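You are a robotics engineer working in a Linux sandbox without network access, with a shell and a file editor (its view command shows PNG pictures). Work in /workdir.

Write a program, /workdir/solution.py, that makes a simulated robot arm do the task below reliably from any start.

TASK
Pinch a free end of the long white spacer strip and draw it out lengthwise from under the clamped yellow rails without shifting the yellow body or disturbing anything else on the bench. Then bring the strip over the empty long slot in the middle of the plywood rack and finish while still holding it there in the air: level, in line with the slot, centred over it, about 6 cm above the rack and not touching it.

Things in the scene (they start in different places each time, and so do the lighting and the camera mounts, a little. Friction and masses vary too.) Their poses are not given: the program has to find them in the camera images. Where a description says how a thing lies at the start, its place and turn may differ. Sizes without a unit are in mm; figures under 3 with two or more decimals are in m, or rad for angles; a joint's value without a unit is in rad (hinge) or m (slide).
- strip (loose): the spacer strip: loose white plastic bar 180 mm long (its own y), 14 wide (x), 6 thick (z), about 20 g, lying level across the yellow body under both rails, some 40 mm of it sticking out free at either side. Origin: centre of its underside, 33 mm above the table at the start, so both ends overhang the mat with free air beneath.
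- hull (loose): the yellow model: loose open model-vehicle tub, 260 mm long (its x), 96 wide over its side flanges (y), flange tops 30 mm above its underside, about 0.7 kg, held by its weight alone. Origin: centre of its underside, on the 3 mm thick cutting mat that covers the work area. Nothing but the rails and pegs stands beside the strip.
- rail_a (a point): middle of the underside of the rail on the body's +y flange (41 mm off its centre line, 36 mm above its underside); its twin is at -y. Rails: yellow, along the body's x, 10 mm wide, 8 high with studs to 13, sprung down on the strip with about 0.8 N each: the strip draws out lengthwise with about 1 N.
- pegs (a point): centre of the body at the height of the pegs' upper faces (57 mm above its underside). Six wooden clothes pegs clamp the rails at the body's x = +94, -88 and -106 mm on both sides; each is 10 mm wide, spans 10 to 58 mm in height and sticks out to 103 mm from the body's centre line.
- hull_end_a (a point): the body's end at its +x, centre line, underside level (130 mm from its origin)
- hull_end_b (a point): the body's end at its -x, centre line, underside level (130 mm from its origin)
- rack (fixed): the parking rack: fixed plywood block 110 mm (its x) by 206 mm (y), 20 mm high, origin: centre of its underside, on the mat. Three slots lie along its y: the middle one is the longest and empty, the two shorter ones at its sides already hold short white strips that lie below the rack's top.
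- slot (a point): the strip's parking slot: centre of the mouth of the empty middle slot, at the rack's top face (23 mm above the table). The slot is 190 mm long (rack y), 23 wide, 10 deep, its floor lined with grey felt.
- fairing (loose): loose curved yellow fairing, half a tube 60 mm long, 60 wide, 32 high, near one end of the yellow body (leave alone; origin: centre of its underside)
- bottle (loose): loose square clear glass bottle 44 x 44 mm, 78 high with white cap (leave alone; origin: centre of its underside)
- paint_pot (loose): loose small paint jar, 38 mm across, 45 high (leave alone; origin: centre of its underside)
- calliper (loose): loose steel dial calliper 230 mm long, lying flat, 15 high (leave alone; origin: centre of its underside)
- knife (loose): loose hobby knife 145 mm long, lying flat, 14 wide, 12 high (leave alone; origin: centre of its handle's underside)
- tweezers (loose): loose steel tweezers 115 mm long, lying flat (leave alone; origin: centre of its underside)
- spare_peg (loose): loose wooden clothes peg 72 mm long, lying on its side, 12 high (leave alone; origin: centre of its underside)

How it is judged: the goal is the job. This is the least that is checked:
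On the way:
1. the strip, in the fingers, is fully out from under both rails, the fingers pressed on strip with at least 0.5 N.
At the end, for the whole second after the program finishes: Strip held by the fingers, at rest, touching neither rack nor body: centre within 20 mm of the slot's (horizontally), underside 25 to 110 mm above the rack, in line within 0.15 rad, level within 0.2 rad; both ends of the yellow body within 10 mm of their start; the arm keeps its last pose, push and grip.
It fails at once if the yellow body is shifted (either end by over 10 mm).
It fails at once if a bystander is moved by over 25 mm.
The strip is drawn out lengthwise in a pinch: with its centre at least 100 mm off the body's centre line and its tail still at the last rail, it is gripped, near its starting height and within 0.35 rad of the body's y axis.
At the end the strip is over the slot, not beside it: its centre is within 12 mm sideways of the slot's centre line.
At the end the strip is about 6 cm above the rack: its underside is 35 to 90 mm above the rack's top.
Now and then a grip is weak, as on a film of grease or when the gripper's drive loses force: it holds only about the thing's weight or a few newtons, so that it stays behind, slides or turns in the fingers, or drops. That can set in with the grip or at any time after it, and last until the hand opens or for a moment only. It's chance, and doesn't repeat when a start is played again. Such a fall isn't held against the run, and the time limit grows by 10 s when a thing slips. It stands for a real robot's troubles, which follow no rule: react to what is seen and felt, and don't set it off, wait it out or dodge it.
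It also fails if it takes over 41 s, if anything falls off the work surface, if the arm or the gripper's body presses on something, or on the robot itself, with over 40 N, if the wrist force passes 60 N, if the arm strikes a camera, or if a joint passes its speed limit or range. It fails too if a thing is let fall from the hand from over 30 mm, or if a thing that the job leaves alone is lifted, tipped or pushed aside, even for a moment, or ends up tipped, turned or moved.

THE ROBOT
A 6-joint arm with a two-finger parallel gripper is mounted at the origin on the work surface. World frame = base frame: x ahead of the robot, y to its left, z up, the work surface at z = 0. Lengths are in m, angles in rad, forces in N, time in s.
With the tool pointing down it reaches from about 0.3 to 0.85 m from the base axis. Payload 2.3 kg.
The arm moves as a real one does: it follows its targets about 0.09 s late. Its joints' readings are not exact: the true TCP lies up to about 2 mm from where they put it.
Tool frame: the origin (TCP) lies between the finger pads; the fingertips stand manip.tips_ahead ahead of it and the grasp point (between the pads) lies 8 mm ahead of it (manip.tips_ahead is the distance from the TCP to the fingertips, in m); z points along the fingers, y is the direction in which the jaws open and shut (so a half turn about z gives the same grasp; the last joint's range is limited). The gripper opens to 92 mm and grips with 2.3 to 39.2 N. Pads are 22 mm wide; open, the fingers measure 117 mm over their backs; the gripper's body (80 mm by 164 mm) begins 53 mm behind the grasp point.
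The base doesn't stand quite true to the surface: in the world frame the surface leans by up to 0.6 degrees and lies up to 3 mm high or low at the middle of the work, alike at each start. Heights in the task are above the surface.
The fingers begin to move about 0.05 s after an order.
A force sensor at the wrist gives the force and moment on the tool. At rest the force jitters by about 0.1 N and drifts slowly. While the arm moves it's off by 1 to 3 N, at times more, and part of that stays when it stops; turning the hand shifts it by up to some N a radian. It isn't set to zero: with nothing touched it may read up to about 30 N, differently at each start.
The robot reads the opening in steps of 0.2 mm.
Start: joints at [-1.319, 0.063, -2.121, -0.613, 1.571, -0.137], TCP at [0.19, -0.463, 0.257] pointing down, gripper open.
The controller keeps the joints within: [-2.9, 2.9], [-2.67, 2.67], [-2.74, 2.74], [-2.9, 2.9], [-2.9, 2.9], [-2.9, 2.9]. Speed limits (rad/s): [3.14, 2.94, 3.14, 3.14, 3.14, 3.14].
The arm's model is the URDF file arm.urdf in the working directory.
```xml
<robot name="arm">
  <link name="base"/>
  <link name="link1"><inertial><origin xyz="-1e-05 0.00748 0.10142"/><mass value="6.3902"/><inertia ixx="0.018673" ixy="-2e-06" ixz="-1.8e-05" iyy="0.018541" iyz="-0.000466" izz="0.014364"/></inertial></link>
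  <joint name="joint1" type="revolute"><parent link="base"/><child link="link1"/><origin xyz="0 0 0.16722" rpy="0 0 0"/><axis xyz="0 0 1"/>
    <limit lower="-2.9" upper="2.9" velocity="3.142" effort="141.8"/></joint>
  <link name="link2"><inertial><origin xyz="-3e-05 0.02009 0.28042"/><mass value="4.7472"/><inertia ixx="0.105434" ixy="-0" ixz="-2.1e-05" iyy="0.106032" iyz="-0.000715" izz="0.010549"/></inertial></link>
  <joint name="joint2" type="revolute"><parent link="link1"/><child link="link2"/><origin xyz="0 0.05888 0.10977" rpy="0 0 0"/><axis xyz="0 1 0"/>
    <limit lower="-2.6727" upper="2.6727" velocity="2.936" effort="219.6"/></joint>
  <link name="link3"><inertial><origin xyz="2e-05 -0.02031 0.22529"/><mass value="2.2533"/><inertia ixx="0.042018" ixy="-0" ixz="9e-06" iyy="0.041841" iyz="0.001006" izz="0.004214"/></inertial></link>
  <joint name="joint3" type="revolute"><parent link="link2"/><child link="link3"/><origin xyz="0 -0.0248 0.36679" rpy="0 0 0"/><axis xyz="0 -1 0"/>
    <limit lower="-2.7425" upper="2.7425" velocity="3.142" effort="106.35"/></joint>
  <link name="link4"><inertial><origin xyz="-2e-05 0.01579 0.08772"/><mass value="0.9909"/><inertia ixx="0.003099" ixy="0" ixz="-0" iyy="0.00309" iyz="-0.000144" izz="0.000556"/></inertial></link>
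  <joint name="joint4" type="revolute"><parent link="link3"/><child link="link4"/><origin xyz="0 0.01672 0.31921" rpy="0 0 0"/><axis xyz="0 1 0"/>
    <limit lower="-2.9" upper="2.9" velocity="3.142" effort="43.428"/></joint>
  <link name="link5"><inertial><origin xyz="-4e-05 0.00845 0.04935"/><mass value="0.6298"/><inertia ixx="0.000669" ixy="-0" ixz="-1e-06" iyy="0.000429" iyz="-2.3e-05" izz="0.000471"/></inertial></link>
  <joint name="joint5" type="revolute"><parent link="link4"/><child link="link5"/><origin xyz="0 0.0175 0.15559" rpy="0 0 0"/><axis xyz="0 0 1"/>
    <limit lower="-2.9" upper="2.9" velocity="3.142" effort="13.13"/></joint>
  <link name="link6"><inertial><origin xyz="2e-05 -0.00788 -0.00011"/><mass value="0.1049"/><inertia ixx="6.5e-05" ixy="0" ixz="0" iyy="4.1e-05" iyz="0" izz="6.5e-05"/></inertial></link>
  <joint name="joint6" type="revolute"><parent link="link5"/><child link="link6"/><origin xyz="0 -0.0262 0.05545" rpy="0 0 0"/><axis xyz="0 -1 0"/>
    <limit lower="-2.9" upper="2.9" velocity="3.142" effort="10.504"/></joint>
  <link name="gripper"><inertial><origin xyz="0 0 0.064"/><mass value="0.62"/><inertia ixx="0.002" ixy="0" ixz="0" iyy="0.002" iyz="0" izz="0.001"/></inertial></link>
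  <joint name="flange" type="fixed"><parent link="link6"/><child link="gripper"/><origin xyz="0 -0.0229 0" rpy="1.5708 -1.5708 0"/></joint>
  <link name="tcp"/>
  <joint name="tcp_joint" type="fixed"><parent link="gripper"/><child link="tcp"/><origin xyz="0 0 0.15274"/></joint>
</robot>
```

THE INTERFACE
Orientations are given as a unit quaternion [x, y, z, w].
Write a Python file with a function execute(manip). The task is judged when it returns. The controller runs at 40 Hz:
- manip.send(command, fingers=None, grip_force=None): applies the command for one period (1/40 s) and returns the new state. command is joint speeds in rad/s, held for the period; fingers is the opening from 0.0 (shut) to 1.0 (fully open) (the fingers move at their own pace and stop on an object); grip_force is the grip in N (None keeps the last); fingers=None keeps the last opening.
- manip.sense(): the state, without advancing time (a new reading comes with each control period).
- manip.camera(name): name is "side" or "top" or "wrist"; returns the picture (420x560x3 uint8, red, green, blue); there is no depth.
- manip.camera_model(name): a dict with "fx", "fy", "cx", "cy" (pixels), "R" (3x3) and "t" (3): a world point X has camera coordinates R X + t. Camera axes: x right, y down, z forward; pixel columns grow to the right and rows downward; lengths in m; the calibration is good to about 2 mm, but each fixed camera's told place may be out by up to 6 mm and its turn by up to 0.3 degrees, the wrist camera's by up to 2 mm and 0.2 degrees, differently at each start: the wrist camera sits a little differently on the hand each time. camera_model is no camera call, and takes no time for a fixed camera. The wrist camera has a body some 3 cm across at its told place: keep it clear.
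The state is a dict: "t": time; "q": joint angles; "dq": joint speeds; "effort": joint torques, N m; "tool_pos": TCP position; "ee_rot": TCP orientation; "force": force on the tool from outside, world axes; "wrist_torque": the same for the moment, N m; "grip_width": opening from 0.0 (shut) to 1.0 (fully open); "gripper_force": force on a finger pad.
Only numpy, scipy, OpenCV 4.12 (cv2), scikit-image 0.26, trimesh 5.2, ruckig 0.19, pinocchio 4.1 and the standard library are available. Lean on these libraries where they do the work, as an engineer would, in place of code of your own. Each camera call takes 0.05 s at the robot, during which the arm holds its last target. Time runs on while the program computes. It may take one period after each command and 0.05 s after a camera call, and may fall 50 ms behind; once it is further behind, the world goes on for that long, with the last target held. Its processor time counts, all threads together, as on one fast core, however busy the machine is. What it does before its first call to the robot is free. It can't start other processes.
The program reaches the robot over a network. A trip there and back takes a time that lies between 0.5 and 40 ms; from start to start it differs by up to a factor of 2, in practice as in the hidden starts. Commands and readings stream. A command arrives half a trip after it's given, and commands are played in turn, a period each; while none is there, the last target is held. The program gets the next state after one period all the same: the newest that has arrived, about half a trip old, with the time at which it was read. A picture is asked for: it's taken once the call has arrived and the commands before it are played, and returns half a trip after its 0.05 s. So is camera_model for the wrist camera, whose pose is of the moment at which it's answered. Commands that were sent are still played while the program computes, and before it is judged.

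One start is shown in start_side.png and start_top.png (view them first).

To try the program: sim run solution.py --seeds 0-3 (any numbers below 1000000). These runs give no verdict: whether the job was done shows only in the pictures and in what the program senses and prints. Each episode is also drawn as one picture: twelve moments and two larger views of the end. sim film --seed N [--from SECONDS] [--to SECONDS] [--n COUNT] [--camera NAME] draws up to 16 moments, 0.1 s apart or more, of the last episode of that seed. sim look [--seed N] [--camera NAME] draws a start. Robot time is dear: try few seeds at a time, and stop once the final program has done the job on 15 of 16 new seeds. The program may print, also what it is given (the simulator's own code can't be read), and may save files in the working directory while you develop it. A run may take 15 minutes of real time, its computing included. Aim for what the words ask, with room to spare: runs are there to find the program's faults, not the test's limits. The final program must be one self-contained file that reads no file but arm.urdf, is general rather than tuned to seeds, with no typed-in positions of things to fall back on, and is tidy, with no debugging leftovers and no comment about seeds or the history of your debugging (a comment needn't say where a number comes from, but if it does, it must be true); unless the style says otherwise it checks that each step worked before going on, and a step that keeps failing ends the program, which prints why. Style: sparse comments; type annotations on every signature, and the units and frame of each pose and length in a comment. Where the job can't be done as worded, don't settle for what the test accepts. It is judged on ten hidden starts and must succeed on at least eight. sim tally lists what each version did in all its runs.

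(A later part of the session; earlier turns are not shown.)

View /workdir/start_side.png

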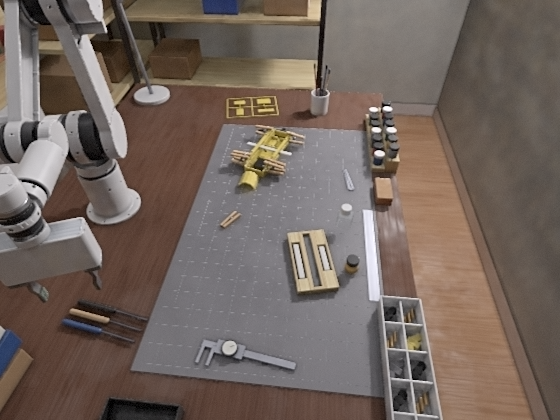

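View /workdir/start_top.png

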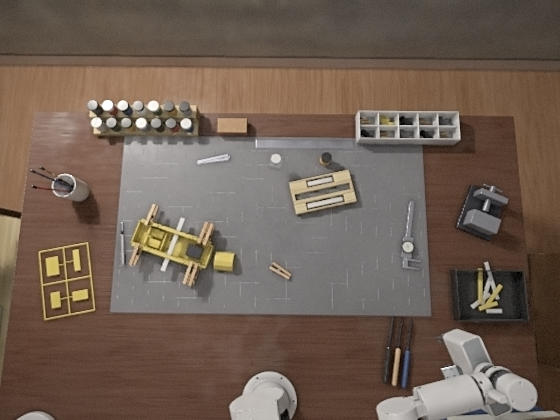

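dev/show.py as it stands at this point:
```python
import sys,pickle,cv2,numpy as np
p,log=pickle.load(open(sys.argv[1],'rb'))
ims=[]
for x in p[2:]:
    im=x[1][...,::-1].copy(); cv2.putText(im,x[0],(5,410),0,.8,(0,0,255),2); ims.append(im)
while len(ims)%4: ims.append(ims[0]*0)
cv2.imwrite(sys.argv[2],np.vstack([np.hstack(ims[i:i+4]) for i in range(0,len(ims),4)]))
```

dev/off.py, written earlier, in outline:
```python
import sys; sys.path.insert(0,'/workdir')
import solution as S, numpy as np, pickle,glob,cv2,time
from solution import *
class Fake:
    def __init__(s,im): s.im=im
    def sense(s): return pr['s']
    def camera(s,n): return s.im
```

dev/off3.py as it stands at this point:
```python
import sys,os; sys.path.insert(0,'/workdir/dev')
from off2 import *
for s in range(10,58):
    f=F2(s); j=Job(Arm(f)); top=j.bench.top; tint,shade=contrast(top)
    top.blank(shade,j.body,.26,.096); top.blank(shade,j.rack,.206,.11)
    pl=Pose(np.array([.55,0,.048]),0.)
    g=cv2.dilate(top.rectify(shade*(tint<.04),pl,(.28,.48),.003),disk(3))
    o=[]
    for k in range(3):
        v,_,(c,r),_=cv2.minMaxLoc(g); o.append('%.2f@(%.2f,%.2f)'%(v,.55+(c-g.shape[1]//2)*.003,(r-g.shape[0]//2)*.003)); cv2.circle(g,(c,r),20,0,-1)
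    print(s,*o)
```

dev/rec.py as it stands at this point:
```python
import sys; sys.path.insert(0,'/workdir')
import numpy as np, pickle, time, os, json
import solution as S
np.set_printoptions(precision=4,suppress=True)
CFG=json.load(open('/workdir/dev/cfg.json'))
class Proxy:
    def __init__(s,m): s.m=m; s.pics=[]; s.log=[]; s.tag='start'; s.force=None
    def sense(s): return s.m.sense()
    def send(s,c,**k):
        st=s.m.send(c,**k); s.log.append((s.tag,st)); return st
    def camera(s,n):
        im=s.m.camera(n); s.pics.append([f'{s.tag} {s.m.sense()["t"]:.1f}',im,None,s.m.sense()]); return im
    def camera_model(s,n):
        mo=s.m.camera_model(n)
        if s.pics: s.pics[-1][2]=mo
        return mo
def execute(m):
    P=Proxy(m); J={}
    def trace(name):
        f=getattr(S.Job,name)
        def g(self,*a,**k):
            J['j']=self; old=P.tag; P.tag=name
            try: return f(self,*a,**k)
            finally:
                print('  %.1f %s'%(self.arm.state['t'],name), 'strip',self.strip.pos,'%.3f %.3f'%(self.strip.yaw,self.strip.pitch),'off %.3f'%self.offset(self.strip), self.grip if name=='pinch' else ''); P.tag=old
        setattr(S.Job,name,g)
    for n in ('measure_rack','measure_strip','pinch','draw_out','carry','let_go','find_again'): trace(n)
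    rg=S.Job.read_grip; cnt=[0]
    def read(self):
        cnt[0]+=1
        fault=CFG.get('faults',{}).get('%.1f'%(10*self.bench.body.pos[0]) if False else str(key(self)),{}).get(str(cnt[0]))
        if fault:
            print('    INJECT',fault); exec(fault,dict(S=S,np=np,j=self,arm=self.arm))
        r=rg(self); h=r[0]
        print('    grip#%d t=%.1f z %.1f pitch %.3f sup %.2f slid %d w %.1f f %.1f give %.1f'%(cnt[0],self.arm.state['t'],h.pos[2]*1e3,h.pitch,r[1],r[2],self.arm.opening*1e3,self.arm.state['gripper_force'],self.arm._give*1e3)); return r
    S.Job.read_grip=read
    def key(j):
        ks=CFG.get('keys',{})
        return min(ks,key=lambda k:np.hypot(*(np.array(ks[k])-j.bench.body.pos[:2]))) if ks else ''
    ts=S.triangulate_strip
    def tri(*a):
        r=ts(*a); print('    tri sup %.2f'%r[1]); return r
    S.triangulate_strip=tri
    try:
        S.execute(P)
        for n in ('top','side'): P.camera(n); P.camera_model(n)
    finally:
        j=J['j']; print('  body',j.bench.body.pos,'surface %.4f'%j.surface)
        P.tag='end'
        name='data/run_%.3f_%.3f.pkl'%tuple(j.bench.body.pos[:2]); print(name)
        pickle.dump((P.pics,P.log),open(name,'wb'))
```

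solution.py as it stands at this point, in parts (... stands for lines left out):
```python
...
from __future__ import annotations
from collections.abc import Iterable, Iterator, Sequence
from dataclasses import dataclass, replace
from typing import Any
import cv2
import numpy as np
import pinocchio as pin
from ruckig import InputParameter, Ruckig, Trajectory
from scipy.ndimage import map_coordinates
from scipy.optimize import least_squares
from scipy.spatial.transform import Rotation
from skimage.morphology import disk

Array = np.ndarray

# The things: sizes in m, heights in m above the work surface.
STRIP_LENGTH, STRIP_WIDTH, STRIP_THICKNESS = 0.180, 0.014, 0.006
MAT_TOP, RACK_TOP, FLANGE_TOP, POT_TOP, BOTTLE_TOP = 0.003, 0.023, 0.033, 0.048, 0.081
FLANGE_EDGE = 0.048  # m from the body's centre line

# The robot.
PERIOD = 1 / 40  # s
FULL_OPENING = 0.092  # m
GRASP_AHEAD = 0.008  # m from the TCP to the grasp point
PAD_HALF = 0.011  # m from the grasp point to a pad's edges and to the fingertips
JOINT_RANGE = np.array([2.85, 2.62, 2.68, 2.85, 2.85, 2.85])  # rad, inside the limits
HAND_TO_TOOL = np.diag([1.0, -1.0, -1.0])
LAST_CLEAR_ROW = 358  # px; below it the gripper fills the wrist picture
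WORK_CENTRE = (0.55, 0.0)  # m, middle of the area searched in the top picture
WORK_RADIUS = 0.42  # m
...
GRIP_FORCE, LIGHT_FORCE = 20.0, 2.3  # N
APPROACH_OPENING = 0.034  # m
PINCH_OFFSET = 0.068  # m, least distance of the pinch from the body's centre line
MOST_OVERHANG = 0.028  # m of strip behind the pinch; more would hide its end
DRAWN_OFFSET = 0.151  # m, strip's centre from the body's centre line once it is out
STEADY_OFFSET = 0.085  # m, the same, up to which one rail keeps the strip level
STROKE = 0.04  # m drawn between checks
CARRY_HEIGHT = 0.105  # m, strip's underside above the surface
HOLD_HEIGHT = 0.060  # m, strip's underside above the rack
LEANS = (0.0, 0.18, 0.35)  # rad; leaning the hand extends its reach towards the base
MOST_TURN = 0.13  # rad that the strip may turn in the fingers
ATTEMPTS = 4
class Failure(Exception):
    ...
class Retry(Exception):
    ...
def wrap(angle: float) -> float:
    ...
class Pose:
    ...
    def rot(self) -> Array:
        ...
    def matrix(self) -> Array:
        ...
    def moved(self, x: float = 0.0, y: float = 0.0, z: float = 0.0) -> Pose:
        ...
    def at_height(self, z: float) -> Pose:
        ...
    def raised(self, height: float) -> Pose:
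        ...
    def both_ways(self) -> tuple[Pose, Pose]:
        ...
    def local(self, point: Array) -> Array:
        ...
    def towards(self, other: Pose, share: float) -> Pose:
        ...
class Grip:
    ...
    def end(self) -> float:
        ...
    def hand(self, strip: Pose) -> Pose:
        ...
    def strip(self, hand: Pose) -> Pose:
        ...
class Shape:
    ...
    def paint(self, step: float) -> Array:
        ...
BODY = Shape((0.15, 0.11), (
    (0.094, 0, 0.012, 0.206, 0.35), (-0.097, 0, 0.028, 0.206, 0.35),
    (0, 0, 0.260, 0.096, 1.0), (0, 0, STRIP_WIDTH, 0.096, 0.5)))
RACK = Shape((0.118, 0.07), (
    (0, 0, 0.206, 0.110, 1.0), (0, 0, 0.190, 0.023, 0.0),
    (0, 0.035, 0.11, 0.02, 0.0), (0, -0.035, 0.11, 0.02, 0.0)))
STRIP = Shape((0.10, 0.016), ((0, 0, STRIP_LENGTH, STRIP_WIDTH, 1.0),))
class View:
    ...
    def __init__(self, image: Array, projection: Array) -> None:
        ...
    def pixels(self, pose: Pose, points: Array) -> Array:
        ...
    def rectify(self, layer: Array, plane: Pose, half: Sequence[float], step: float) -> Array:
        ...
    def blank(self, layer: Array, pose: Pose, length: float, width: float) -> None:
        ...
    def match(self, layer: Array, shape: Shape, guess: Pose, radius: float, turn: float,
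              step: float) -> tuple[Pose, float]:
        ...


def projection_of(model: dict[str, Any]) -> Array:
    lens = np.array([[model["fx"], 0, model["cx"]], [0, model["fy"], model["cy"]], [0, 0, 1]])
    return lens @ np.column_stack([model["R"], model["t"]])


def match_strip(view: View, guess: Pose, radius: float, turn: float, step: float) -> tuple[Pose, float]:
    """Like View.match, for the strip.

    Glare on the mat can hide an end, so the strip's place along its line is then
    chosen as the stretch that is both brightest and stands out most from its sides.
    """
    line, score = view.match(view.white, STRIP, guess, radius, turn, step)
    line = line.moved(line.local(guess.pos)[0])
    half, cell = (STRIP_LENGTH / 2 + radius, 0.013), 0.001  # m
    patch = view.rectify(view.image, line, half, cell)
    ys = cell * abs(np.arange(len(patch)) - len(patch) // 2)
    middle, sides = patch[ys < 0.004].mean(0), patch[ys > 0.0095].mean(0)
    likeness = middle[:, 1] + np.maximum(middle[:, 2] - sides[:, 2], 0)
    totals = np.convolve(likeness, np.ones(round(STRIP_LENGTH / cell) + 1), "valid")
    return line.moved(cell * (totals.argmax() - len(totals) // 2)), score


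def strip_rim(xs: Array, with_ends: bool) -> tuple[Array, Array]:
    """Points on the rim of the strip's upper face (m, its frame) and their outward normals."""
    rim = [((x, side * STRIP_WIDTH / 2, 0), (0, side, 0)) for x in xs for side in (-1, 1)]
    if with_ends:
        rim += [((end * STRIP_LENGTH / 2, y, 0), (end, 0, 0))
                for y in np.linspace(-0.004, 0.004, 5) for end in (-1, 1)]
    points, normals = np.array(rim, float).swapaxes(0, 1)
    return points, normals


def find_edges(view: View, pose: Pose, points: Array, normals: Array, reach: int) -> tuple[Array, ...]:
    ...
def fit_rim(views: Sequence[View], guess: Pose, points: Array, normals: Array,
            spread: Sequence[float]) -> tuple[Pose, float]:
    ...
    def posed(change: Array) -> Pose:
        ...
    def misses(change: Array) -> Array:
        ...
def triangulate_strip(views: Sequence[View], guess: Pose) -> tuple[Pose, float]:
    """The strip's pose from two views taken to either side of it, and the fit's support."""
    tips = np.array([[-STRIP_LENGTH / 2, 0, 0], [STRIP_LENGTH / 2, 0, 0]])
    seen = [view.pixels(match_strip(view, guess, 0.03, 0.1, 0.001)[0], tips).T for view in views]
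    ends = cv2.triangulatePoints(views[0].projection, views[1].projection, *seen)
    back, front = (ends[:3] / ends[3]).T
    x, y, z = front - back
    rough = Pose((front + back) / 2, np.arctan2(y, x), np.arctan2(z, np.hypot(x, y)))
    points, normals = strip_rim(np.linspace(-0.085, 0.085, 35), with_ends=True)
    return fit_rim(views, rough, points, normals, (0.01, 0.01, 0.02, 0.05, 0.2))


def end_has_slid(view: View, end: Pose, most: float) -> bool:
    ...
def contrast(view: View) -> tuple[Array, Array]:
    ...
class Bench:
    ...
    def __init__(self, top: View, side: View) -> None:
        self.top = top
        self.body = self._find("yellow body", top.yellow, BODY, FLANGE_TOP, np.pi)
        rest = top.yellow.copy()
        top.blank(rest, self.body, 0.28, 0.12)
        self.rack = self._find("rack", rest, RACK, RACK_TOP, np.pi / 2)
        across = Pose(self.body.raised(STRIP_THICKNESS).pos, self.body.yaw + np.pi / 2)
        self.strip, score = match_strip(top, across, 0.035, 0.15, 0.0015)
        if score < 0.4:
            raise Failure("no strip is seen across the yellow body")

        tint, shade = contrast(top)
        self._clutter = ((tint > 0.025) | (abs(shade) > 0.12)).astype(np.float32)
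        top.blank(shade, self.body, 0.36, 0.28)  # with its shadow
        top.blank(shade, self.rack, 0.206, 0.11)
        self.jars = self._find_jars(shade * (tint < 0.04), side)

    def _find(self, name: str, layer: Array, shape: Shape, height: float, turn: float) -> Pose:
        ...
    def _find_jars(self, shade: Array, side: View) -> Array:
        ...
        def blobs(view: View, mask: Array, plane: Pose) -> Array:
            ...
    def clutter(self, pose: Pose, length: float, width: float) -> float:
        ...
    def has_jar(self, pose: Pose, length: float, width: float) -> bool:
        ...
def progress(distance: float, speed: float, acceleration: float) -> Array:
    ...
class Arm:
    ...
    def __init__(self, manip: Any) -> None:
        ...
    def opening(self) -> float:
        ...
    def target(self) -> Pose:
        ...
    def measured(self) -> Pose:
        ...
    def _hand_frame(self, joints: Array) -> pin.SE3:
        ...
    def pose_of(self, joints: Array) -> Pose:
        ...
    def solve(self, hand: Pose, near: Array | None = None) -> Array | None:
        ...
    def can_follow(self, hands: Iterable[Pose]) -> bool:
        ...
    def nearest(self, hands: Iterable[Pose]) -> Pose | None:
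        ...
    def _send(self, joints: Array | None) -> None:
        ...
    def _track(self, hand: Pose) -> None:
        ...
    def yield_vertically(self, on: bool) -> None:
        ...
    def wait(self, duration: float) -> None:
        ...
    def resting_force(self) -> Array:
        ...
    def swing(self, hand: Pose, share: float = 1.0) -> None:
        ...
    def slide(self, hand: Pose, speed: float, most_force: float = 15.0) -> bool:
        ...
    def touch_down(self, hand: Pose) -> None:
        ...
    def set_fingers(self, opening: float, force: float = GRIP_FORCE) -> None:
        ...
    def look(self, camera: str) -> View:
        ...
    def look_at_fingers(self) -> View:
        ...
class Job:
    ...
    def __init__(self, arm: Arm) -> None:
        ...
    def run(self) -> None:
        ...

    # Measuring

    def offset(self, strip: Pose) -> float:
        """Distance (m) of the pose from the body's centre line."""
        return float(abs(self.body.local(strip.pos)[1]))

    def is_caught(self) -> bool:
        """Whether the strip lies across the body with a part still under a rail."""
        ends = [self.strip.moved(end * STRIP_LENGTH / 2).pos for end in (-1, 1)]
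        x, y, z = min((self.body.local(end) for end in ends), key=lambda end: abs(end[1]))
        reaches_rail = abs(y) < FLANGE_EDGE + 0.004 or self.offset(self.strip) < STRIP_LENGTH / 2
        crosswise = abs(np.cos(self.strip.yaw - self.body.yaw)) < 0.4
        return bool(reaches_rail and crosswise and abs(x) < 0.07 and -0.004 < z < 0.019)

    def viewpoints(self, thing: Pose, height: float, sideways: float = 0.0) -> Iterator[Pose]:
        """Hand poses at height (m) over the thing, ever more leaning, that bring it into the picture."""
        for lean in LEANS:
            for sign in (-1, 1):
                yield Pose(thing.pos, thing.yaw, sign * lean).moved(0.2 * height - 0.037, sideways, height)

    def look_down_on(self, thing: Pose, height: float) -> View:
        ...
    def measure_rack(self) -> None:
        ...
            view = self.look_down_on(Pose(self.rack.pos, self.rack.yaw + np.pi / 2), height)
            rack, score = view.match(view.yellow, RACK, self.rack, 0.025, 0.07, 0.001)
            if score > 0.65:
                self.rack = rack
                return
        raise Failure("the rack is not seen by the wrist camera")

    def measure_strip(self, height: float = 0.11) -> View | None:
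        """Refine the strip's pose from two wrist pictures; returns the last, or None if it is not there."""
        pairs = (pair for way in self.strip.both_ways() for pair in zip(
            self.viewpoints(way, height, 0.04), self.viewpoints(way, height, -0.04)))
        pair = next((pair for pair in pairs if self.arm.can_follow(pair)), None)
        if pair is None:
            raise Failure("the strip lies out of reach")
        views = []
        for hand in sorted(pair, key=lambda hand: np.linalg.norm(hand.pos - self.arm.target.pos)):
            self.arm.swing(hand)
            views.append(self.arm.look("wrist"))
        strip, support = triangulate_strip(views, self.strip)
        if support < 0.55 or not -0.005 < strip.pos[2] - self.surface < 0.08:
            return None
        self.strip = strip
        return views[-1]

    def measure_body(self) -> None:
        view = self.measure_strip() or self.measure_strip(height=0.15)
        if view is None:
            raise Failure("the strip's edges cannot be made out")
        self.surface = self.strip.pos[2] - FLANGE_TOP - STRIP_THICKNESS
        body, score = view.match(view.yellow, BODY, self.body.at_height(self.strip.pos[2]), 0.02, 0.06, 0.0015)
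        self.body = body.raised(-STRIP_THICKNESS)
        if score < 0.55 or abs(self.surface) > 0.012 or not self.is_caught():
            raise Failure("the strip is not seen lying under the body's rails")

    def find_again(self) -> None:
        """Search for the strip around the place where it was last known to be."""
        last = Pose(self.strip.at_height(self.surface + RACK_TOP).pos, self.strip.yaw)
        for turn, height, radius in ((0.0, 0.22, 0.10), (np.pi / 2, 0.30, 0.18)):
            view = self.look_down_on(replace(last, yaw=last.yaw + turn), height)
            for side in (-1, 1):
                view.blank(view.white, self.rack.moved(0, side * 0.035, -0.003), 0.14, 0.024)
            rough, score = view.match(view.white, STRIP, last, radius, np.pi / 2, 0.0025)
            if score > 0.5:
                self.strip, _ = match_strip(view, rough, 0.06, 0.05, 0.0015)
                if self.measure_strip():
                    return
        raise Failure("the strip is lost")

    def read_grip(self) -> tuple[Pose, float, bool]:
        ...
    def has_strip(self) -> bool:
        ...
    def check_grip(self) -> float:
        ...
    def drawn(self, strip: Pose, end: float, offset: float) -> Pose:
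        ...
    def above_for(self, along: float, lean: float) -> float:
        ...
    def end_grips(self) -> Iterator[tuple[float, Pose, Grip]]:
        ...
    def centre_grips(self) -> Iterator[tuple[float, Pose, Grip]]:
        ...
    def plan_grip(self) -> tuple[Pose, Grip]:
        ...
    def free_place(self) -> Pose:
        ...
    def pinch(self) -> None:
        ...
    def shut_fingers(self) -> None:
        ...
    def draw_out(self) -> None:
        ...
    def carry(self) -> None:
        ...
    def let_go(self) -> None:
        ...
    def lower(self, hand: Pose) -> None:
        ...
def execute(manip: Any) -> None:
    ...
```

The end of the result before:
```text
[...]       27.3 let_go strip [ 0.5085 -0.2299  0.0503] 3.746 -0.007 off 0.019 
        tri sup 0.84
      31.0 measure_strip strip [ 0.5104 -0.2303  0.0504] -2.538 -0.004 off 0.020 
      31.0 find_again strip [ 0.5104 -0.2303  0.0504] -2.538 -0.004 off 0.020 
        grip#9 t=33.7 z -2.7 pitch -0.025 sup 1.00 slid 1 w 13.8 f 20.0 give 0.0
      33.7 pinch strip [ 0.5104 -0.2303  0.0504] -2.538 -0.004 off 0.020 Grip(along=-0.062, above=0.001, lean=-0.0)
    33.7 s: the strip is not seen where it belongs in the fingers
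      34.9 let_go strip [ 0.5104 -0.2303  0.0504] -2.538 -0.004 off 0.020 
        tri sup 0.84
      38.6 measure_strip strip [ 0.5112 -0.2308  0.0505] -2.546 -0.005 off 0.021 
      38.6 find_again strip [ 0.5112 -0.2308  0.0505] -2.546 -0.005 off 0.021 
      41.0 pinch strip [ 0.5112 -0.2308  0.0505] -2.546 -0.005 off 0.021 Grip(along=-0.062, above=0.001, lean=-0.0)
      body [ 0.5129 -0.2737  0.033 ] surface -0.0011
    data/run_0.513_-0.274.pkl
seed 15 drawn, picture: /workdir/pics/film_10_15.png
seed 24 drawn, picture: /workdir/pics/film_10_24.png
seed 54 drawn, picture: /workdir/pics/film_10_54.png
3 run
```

```bash
cd /workdir; cat > dev/show.py <<'E'
import sys,pickle,cv2,numpy as np
p,log=pickle.load(open(sys.argv[1],'rb'))
ims=[]
for x in p[int(sys.argv[3]) if len(sys.argv)>3 else 2:][:20]:
    im=x[1][...,::-1].copy(); cv2.putText(im,x[0],(5,410),0,.8,(0,0,255),2); ims.append(cv2.resize(im,None,fx=.72,fy=.72,interpolation=cv2.INTER_AREA))
while len(ims)%5: ims.append(ims[0]*0)
cv2.imwrite(sys.argv[2],np.vstack([np.hstack(ims[i:i+5]) for i in range(0,len(ims),5)]))
E
python3 dev/show.py data/run_0.414_-0.295.pkl m0.png 5; python3 dev/show.py data/run_0.513_-0.274.pkl m1.png 10;  python3 dev/show.py data/run_0.555_0.262.pkl m2.png 7
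python3 - <<'E'
import pickle,cv2,numpy as np
o=[]
for f in ('data/run_0.414_-0.295.pkl','data/run_0.513_-0.274.pkl'):
    p,_=pickle.load(open(f,'rb'))
    for x in p:
        if x[0].split()[0] in('pinch','draw_out','carry'):
            im=cv2.resize(x[1][215:365,250:310,::-1],None,fx=3,fy=3,interpolation=0); cv2.putText(im,x[0],(0,440),0,.6,(0,0,255),2); o.append(im)
cv2.imwrite('m.png',np.vstack([np.hstack(o[:9]),np.hstack(o[9:18])]))
E
```

View /workdir/m0.png

View /workdir/m1.png

View /workdir/m.png

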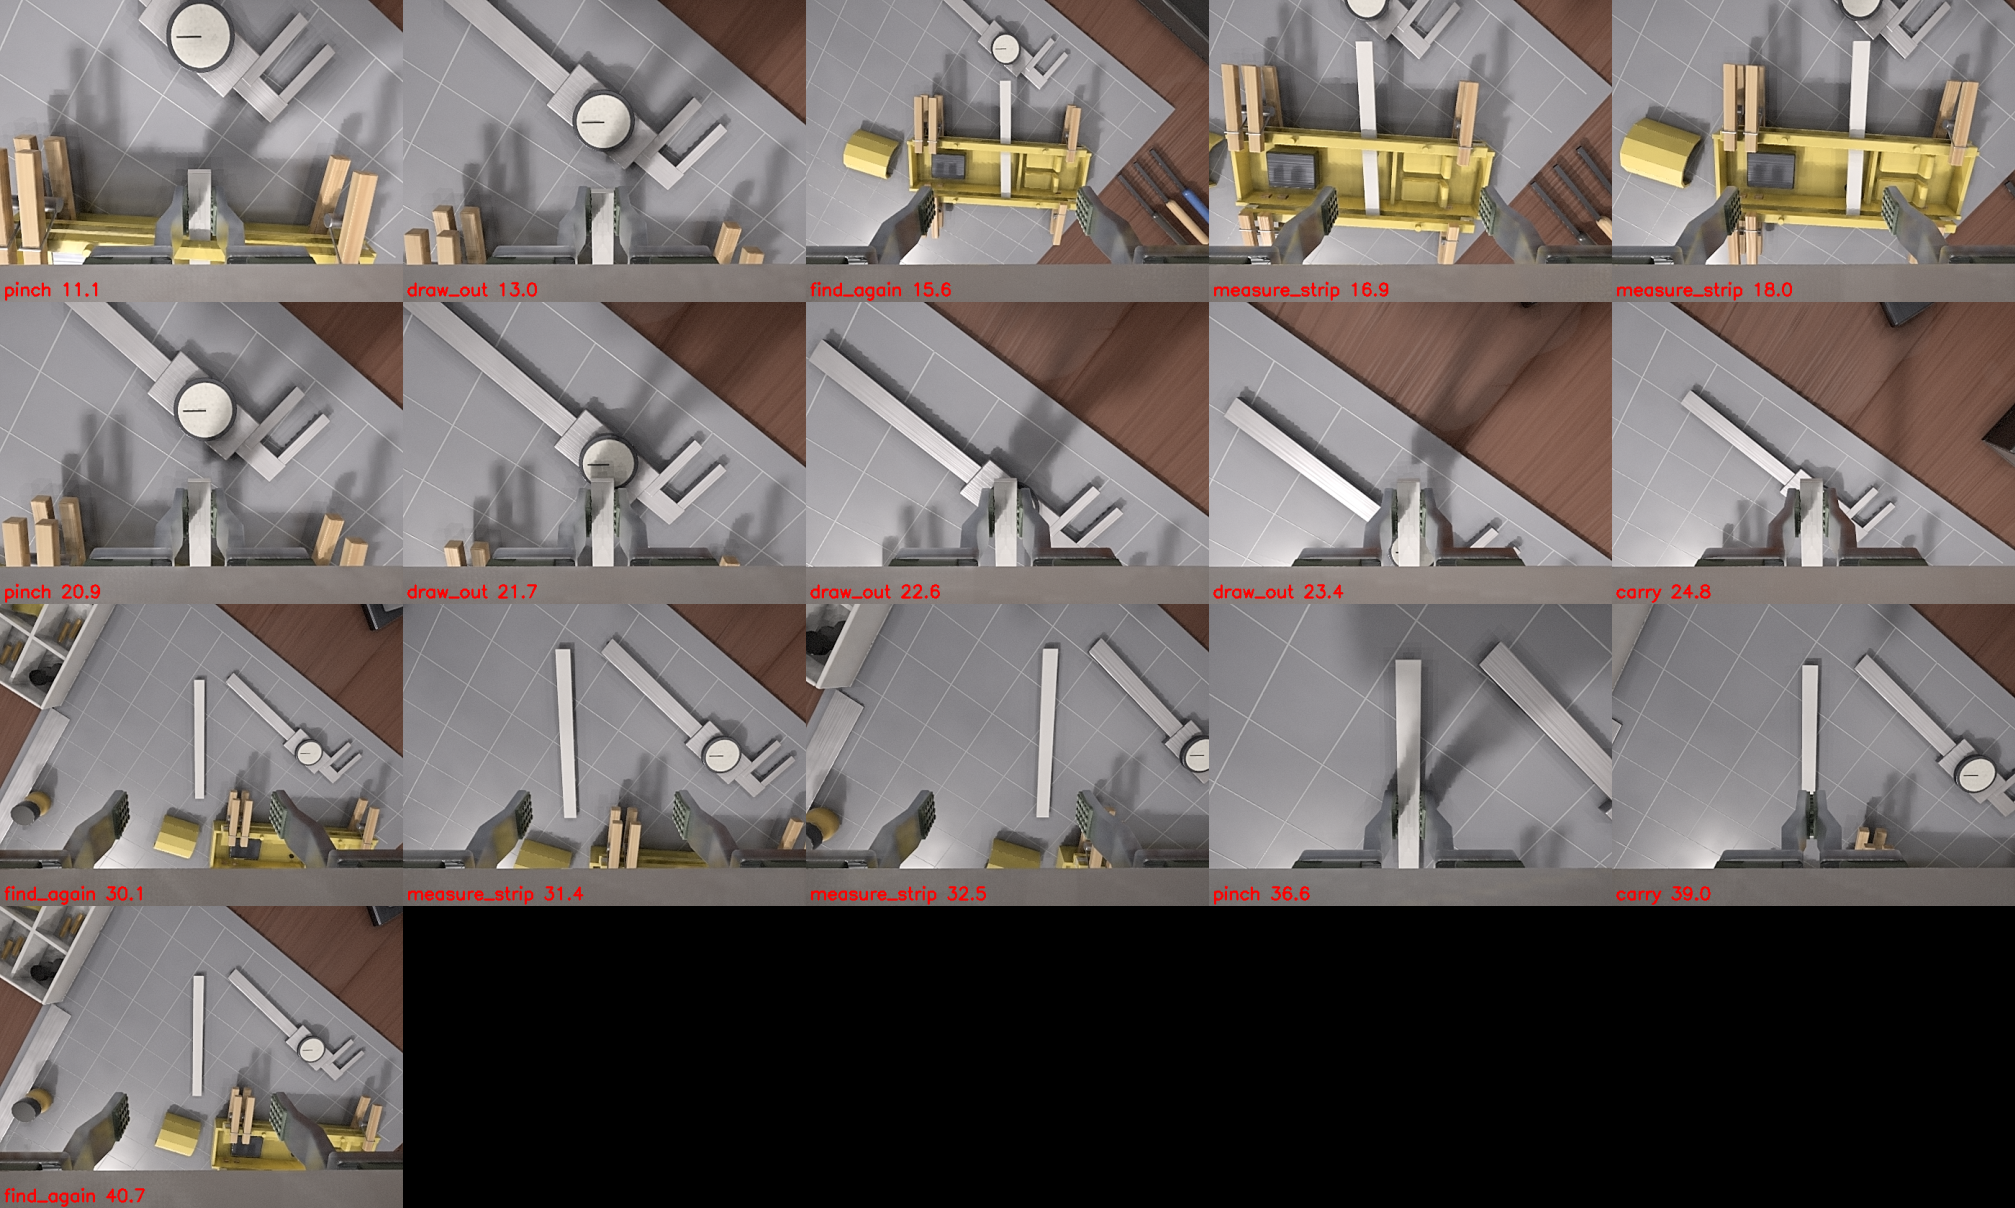

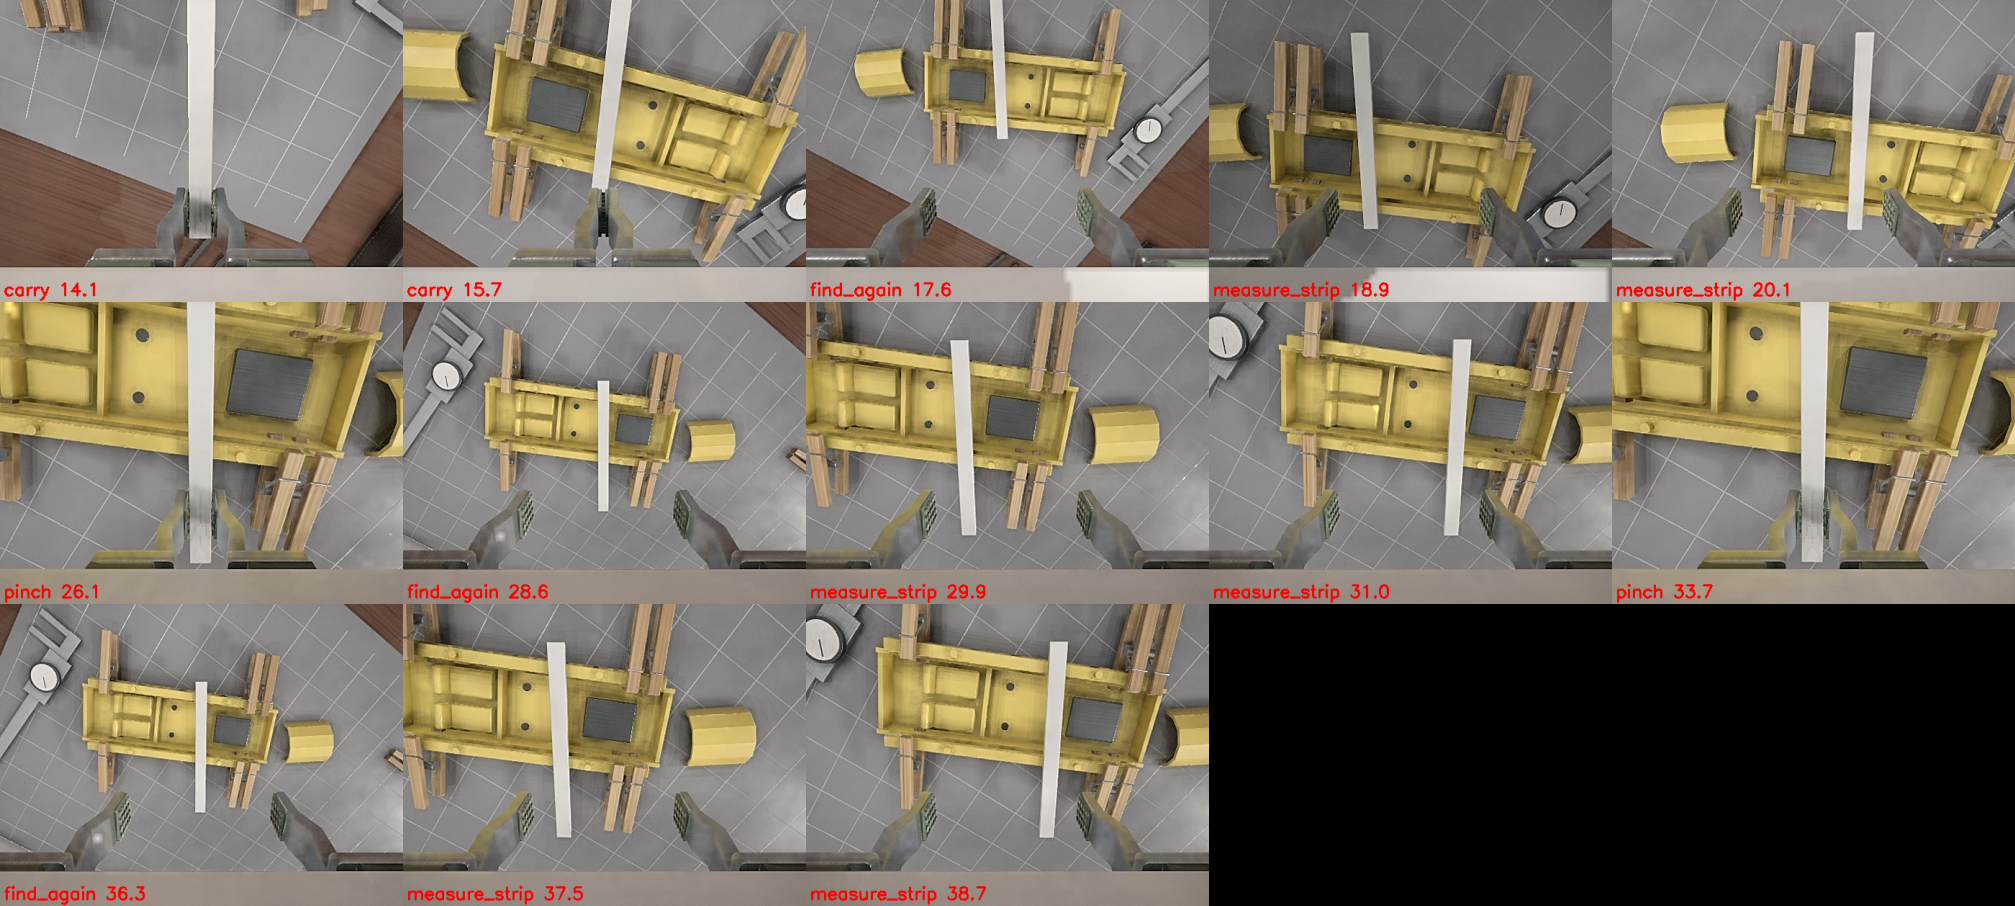

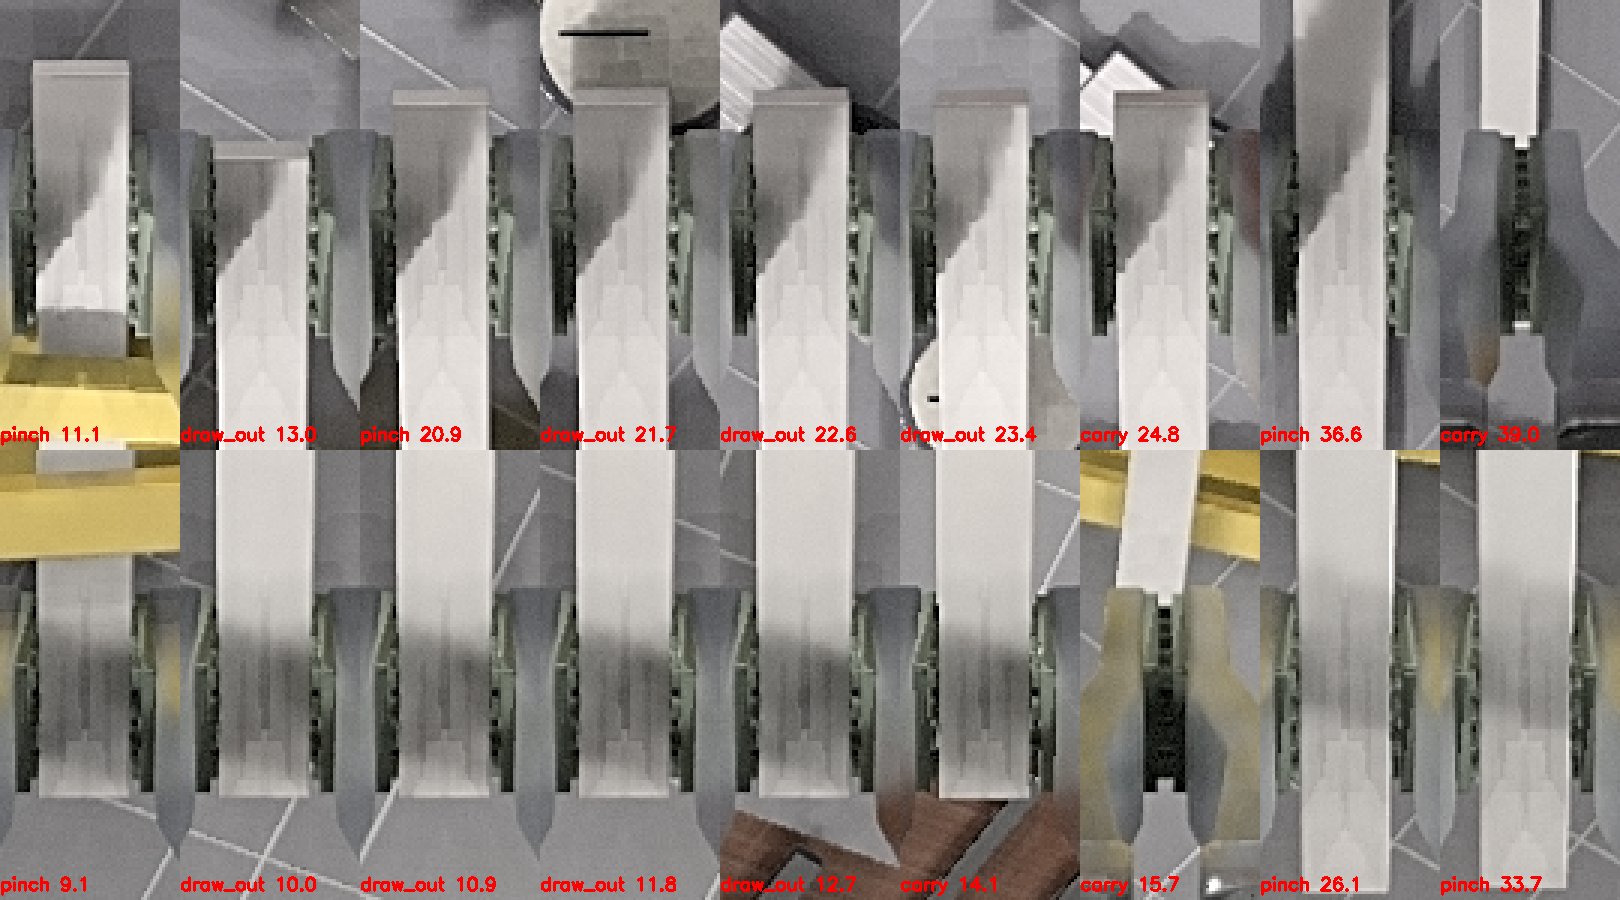

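```bash
cd /workdir; python3 - <<'E'
s=open('solution.py').read()
def rep(a,b):
    global s
    assert s.count(a)==1,(s.count(a),a); s=s.replace(a,b)
a=s.index('def match_strip('); b=s.index('def strip_rim(')
s=s[:a]+'''def centre_on_strip(views: Sequence[View], line: Pose, reach: float) -> Pose:
    """Slide a pose that lies along the strip, by up to reach (m), to the strip's middle.

    Glare or a rail can hide an end, so this takes the stretch that is both brightest
    and stands out most from its sides, and favours one that ends in a step to grey.
    """
    step, span = 0.001, round(STRIP_LENGTH / 0.001)  # m, cells
    totals = 0.0
    for view in views:
        patch = view.rectify(view.image, line, (STRIP_LENGTH / 2 + reach + 2 * step, 0.013), step)
        ys = step * abs(np.arange(len(patch)) - len(patch) // 2)
        (_, green, blue), beside = patch[ys < 0.004].mean(0).T, patch[ys > 0.0095].mean(0)[:, 2]
        likeness = green + np.maximum(blue - beside, 0)
        grey = blue > 0.8 * green
        rise = (green[4:] - green[:-4]) * grey[4:] * grey[:-4]
        totals += np.convolve(likeness[2:-2], np.ones(span + 1), "valid") + 6 * (rise[:-span] - rise[span:])
    return line.moved(step * (np.argmax(totals) - np.size(totals) // 2))


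'''+s[b:]
rep('''match_strip(view, guess, 0.03, 0.1, 0.001)[0]''','''view.match(view.white, STRIP, guess, 0.025, 0.1, 0.001)[0]''')
rep('''    rough = Pose((front + back) / 2, np.arctan2(y, x), np.arctan2(z, np.hypot(x, y)))
''','''    line = Pose((front + back) / 2, np.arctan2(y, x), np.arctan2(z, np.hypot(x, y)))
    rough = centre_on_strip(views, line.moved(line.local(guess.pos)[0]), 0.035)
''')
rep('''        self.strip, score = match_strip(top, across, 0.035, 0.15, 0.0015)
        if score < 0.4:
            raise Failure("no strip is seen across the yellow body")
''','''        line, score = top.match(top.white, STRIP, across, 0.035, 0.15, 0.0015)
        if score < 0.4:
            raise Failure("no strip is seen across the yellow body")
        self.strip = centre_on_strip([top], line.moved(line.local(across.pos)[0]), 0.015)
''')
rep("self.strip, _ = match_strip(view, rough, 0.06, 0.05, 0.0015)","self.strip = centre_on_strip([view], rough, 0.06)")
a=s.index('    def is_caught('); b=s.index('    def viewpoints(')
s=s[:a]+'''    def is_caught(self) -> bool:
        """Whether a part of the strip lies under a rail."""
        line = [self.strip.moved(x).pos for x in np.linspace(-STRIP_LENGTH / 2, STRIP_LENGTH / 2, 61)]
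        x, y, z = self.body.local(np.array(line)).T
        under = (abs(x) < 0.075) & (abs(abs(y) - RAIL_OFFSET) < 0.008) & (abs(z - STRIP_THICKNESS) < 0.006)
        return bool(under.any() and abs(np.cos(self.strip.yaw - self.body.yaw)) < 0.4)

'''+s[b:]
rep("FLANGE_EDGE = 0.048  # m from the body's centre line","RAIL_OFFSET = 0.041  # m from the body's centre line")
open('solution.py','w').write(s)
E
cat > dev/off4.py <<'E'
import sys; sys.path.insert(0,'/workdir/dev')
from off import *
rng=np.random.default_rng(0)
arm=Arm(Fake(None))
for f in sorted(glob.glob('data/run*')):
    p,log=pickle.load(open(f,'rb')); print(f)
    V=[View(x[1],projection_of(x[2])) for x in p if x[0].startswith('measure_strip')]
    St=[x[3] for x in p if x[0].startswith('measure_strip')]
    for i in range(0,len(V)-1,2):
        h=[arm.pose_of(s['q']) for s in St[i:i+2]]; g=h[0].towards(h[1],.5).moved(.015,0,-.11); g=Pose(g.pos,g.yaw)
        R=[triangulate_strip(V[i:i+2],g)]+[triangulate_strip(V[i:i+2],Pose(g.moved(*rng.uniform(-1,1,3)*[.012,.008,.008]).pos,g.yaw+rng.uniform(-.04,.04))) for _ in range(5)]
        print('  ',R[0][0].pos,'pitch %.3f sup %.2f'%(R[0][0].pitch,R[0][1]),'spread mm',1e3*np.ptp([r[0].pos for r in R],axis=0).round(4))
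    row=[]
    for x in p:
        if x[0].split()[0] in('pinch','draw_out','carry') and x[3]['grip_width']>.1:
            v=View(x[1],arm._hand_projection); patch=v.rectify(v.image,Pose(np.array([0,0,-.003]),0.),(.037,.0055),.0005)
            patch=v.rectify(v.image,Pose(np.array([0,.0015,-.003]),0.),(.037,.005),.0005)
            rise=patch[:,2:]-patch[:,:-2]; sharp=rise[:,3:-3]-(rise[:,:-6]+rise[:,6:])/2
            o=''
            for st in (np.linalg.norm(np.median(sharp,0),axis=1),np.linalg.norm(np.median([np.percentile(sharp,25,0),np.percentile(sharp,75,0),0*sharp[0]],axis=0),axis=1)):
                xs=.5*(np.arange(len(st))-len(st)//2); st=st.copy()
                for k in range(3):
                    i=st.argmax(); o+=' %4.0f@%5.1f'%(st[i],xs[i]); st[max(0,i-8):i+9]=0
                o+='  |'
            print('      %-14s'%x[0],o)
    F=np.array([s['force'] for _,s in log]); T=[s['t'] for _,s in log]; d=np.linalg.norm(F-np.median(F,0),axis=1); i=d.argmax(); print('   peak',d[i],T[i],log[i][0])
    if d[i]>8:
        for k in range(i-10,i+22,2): print('     ',T[k],F[k]-np.median(F,0),log[k][1]['tool_pos'][2])
E
python3 dev/off4.py
```

```text
data/run_0.414_-0.295.pkl
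   [ 0.4137 -0.3066  0.0377] pitch 0.002 sup 0.89 spread mm [0. 0. 0.]
   [ 0.4372 -0.3352  0.0381] pitch -0.003 sup 0.89 spread mm [0. 0. 0.]
   [ 0.6499 -0.3576  0.0106] pitch 0.003 sup 1.00 spread mm [0. 0. 0.]
      pinch 11.1       169@ 26.0  107@-15.5  103@-29.5  |  158@ 26.0   90@-29.5   75@-15.5  |
      draw_out 13.0     65@ 10.5   32@ 15.0   12@-20.0  |   40@ 13.5    8@ 25.0    7@-20.0  |
      pinch 20.9        82@ 19.0   15@ 23.5   13@ 32.5  |   67@ 19.0    9@ 32.5    5@-20.0  |
      draw_out 21.7    236@ 29.5   67@ 21.5   18@ 34.0  |  211@ 29.5   61@ 21.5   11@ 34.0  |
      draw_out 22.6     51@ 21.5   10@-20.0    9@ 30.0  |   21@ 19.0    6@-20.0    4@ 14.0  |
      draw_out 23.4     41@ 21.5   16@ 30.5   13@ 17.0  |   34@ 21.5   11@ 31.0    6@-18.5  |
      carry 24.8        29@ 23.0   10@-20.0    9@ 31.5  |    5@ 20.5    5@-18.5    4@  9.0  |
      pinch 36.6         9@-20.0    7@-11.0    6@-29.5  |    4@-20.0    2@  3.5    1@-14.0  |
   peak 15.355445630274751 35.4 pinch
      35.15 [-0.0748  0.827  -0.3287] 0.02577612716412648
      35.2 [-0.0661  0.0671 -0.5614] 0.025486368863795638
      35.25 [0.0199 0.4188 0.4447] 0.02517782689735946
      35.3 [-3.3154  1.8844  4.0389] 0.024960143194240565
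      35.35 [-9.1131  5.2876  9.9983] 0.02491004180234591
      35.4 [-10.1143   4.9042  10.4614] 0.024910596360555103
      35.45 [-9.8815  4.7434 10.182 ] 0.02490844871327522
      35.5 [-9.7799  4.6339  9.437 ] 0.024922606266366183
      35.55 [-0.0153 -0.303  -0.3097] 0.025025271924453585
      35.6 [-0.2625 -0.3754  0.0987] 0.02525563742435821
      35.65 [-0.0428 -0.3691 -0.0955] 0.0255212987584971
      35.7 [0.0988 0.183  0.0641] 0.02562701600114859
      35.75 [ 0.3927 -0.0944  0.3373] 0.02568925140995381
      35.8 [ 0.2803 -0.1413  0.2565] 0.02576913064044035
      35.85 [ 0.0302 -0.2743  0.3102] 0.025859565436292215
      35.9 [ 0.0226 -0.036   0.2835] 0.025939491366854195
data/run_0.513_-0.274.pkl
   [ 0.5141 -0.2818  0.0379] pitch 0.003 sup 0.91 spread mm [0. 0. 0.]
   [ 0.5169 -0.2241  0.0505] pitch 0.005 sup 1.00 spread mm [0. 0. 0.]
   [ 0.5186 -0.2247  0.0507] pitch -0.009 sup 0.99 spread mm [0. 0. 0.]
   [ 0.519  -0.2255  0.0506] pitch -0.009 sup 0.99 spread mm [0. 0. 0.]
      pinch 9.1        102@-22.0   69@ 19.5   54@ 32.0  |   78@-22.0   63@ 19.5   46@ 29.5  |
      draw_out 10.0     91@-22.0   16@-33.0   10@-13.5  |   84@-22.0    4@-13.5    3@ -8.5  |
      draw_out 10.9    110@-22.0   10@-11.0    7@  6.0  |   98@-22.0    5@-13.0    3@  6.0  |
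      draw_out 11.8    109@-22.0   10@-11.0    9@-16.5  |   92@-22.0    4@-16.5    3@-11.0  |
      draw_out 12.7    108@-22.0   24@-28.5   15@-34.5  |  101@-22.0    3@  0.5    3@  8.0  |
      carry 14.1       200@-22.5   12@-27.5    9@ -5.5  |  188@-22.5    4@ -5.5    3@  9.5  |
      pinch 26.1        18@ -9.5   10@-21.0    6@ -3.5  |    7@-11.0    4@-22.5    3@  5.5  |
      pinch 33.7        21@ -9.5   10@-21.0    5@  7.5  |    7@-11.0    6@-21.0    2@  7.5  |
   peak 5.780397483225143 3.9333 measure_strip
data/run_0.537_-0.073.pkl
   [ 0.523  -0.0582  0.0398] pitch -0.010 sup 0.88 spread mm [0. 0. 0.]
      pinch 11.3       192@ 18.0  147@-20.5  115@ 13.5  |  171@ 18.0   94@ 13.5   51@-20.5  |
      draw_out 12.2    160@-20.5    8@-30.0    8@-15.5  |   39@-20.0    3@-15.5    2@  9.5  |
      draw_out 13.2    115@-20.5    7@-14.0    7@-30.0  |   50@-20.5    2@-30.0    2@  4.5  |
      draw_out 14.1    123@-20.5    9@-14.0    7@  8.0  |   39@-20.5    5@  8.0    2@-15.0  |
      draw_out 15.0    143@-20.5   10@-14.0    7@-30.0  |   45@-20.5    3@-12.5    2@  8.0  |
      carry 16.3        72@-20.5    9@-14.0    8@ -9.5  |   28@-20.0    5@ -9.5    3@  8.0  |
      carry 17.5       157@-20.5    7@-14.0    5@ 10.0  |  123@-20.5    3@ 10.0    3@-12.5  |
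      carry 18.7       148@-20.5   12@-34.5    7@-12.5  |  140@-20.5    5@-35.0    2@-13.0  |
      carry 19.7       156@-20.5   16@-32.5    6@-15.5  |  143@-20.5    2@-15.0    2@  8.0  |
   peak 5.46919195012684 1.8333 measure_rack
data/run_0.555_0.262.pkl
   [0.5404 0.2662 0.0412] pitch -0.001 sup 0.88 spread mm [0. 0. 0.]
   [0.4837 0.1702 0.0274] pitch 0.185 sup 0.96 spread mm [0. 0. 0.]
      pinch 8.2        137@ 17.5  102@-24.0   59@ 22.0  |  133@ 17.5   58@ 22.0   56@-24.0  |
      draw_out 9.0     112@-24.0    9@-14.0    6@-35.0  |   41@-24.0    3@-12.5    3@-19.5  |
      draw_out 9.9      66@-24.0    7@  2.0    5@-14.0  |   45@-24.0    3@-12.5    3@  9.0  |
      pinch 20.3       138@-28.0   11@-23.0    8@-32.5  |  113@-28.0    6@-23.0    4@-10.0  |
      draw_out 21.1     85@-28.0   11@-12.5    9@-23.0  |   26@-28.0    5@-12.5    5@-21.5  |
      draw_out 21.9     87@-28.0    9@-23.0    7@-12.5  |   45@-28.0    3@-12.5    3@-23.0  |
      carry 23.3        70@-28.0    8@-12.5    8@-23.0  |   32@-27.5    3@-21.5    2@  2.0  |
      carry 24.4        46@-27.5   10@-12.5    5@-20.5  |   33@-27.5    2@  9.5    2@-19.5  |
      carry 25.6        70@-28.5    9@-12.5    8@-22.0  |   55@-29.0    3@-13.5    3@-22.0  |
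      carry 26.6        20@-28.0   12@-12.5    8@-22.0  |    7@-28.5    6@-12.5    3@-22.0  |
   peak 6.102895111508723 1.575 measure_rack
data/run_0.557_-0.126.pkl
   [ 0.5636 -0.1128  0.0393] pitch 0.003 sup 0.89 spread mm [0. 0. 0.]
      pinch 9.1        142@-11.5  125@ 14.5   99@ 23.5  |  137@-11.5  120@ 14.5   94@ 23.5  |
      draw_out 10.0    153@-11.5   66@-24.0   45@ -7.0  |  145@-11.5   45@-24.0    4@  9.0  |
      draw_out 10.9    145@-11.5   68@-29.0   33@ -7.0  |  137@-11.5   46@-30.5    2@ 13.5  |
      draw_out 11.8    135@-11.5   82@-34.5   23@ -7.0  |  130@-11.5   63@-34.5    2@ 14.0  |
      draw_out 12.7    133@-11.5  103@-16.5   29@-25.5  |  126@-11.5   95@-16.5   21@-25.5  |
      carry 14.0       241@-11.5   32@-32.0   26@  9.5  |  228@-11.5    8@  9.5    7@-18.5  |
      carry 15.2        30@-11.5    7@-17.5    5@  3.0  |   25@-11.5    1@  9.0    1@ -2.5  |
      carry 16.4       161@-11.5   29@-19.5   21@-35.0  |  137@-11.5   15@-35.0   14@-21.0  |
      carry 17.4       125@-11.5   25@-30.5    5@-22.5  |  115@-11.5   19@-31.5    2@ 14.0  |
   peak 5.178742724453704 4.125 measure_strip
```

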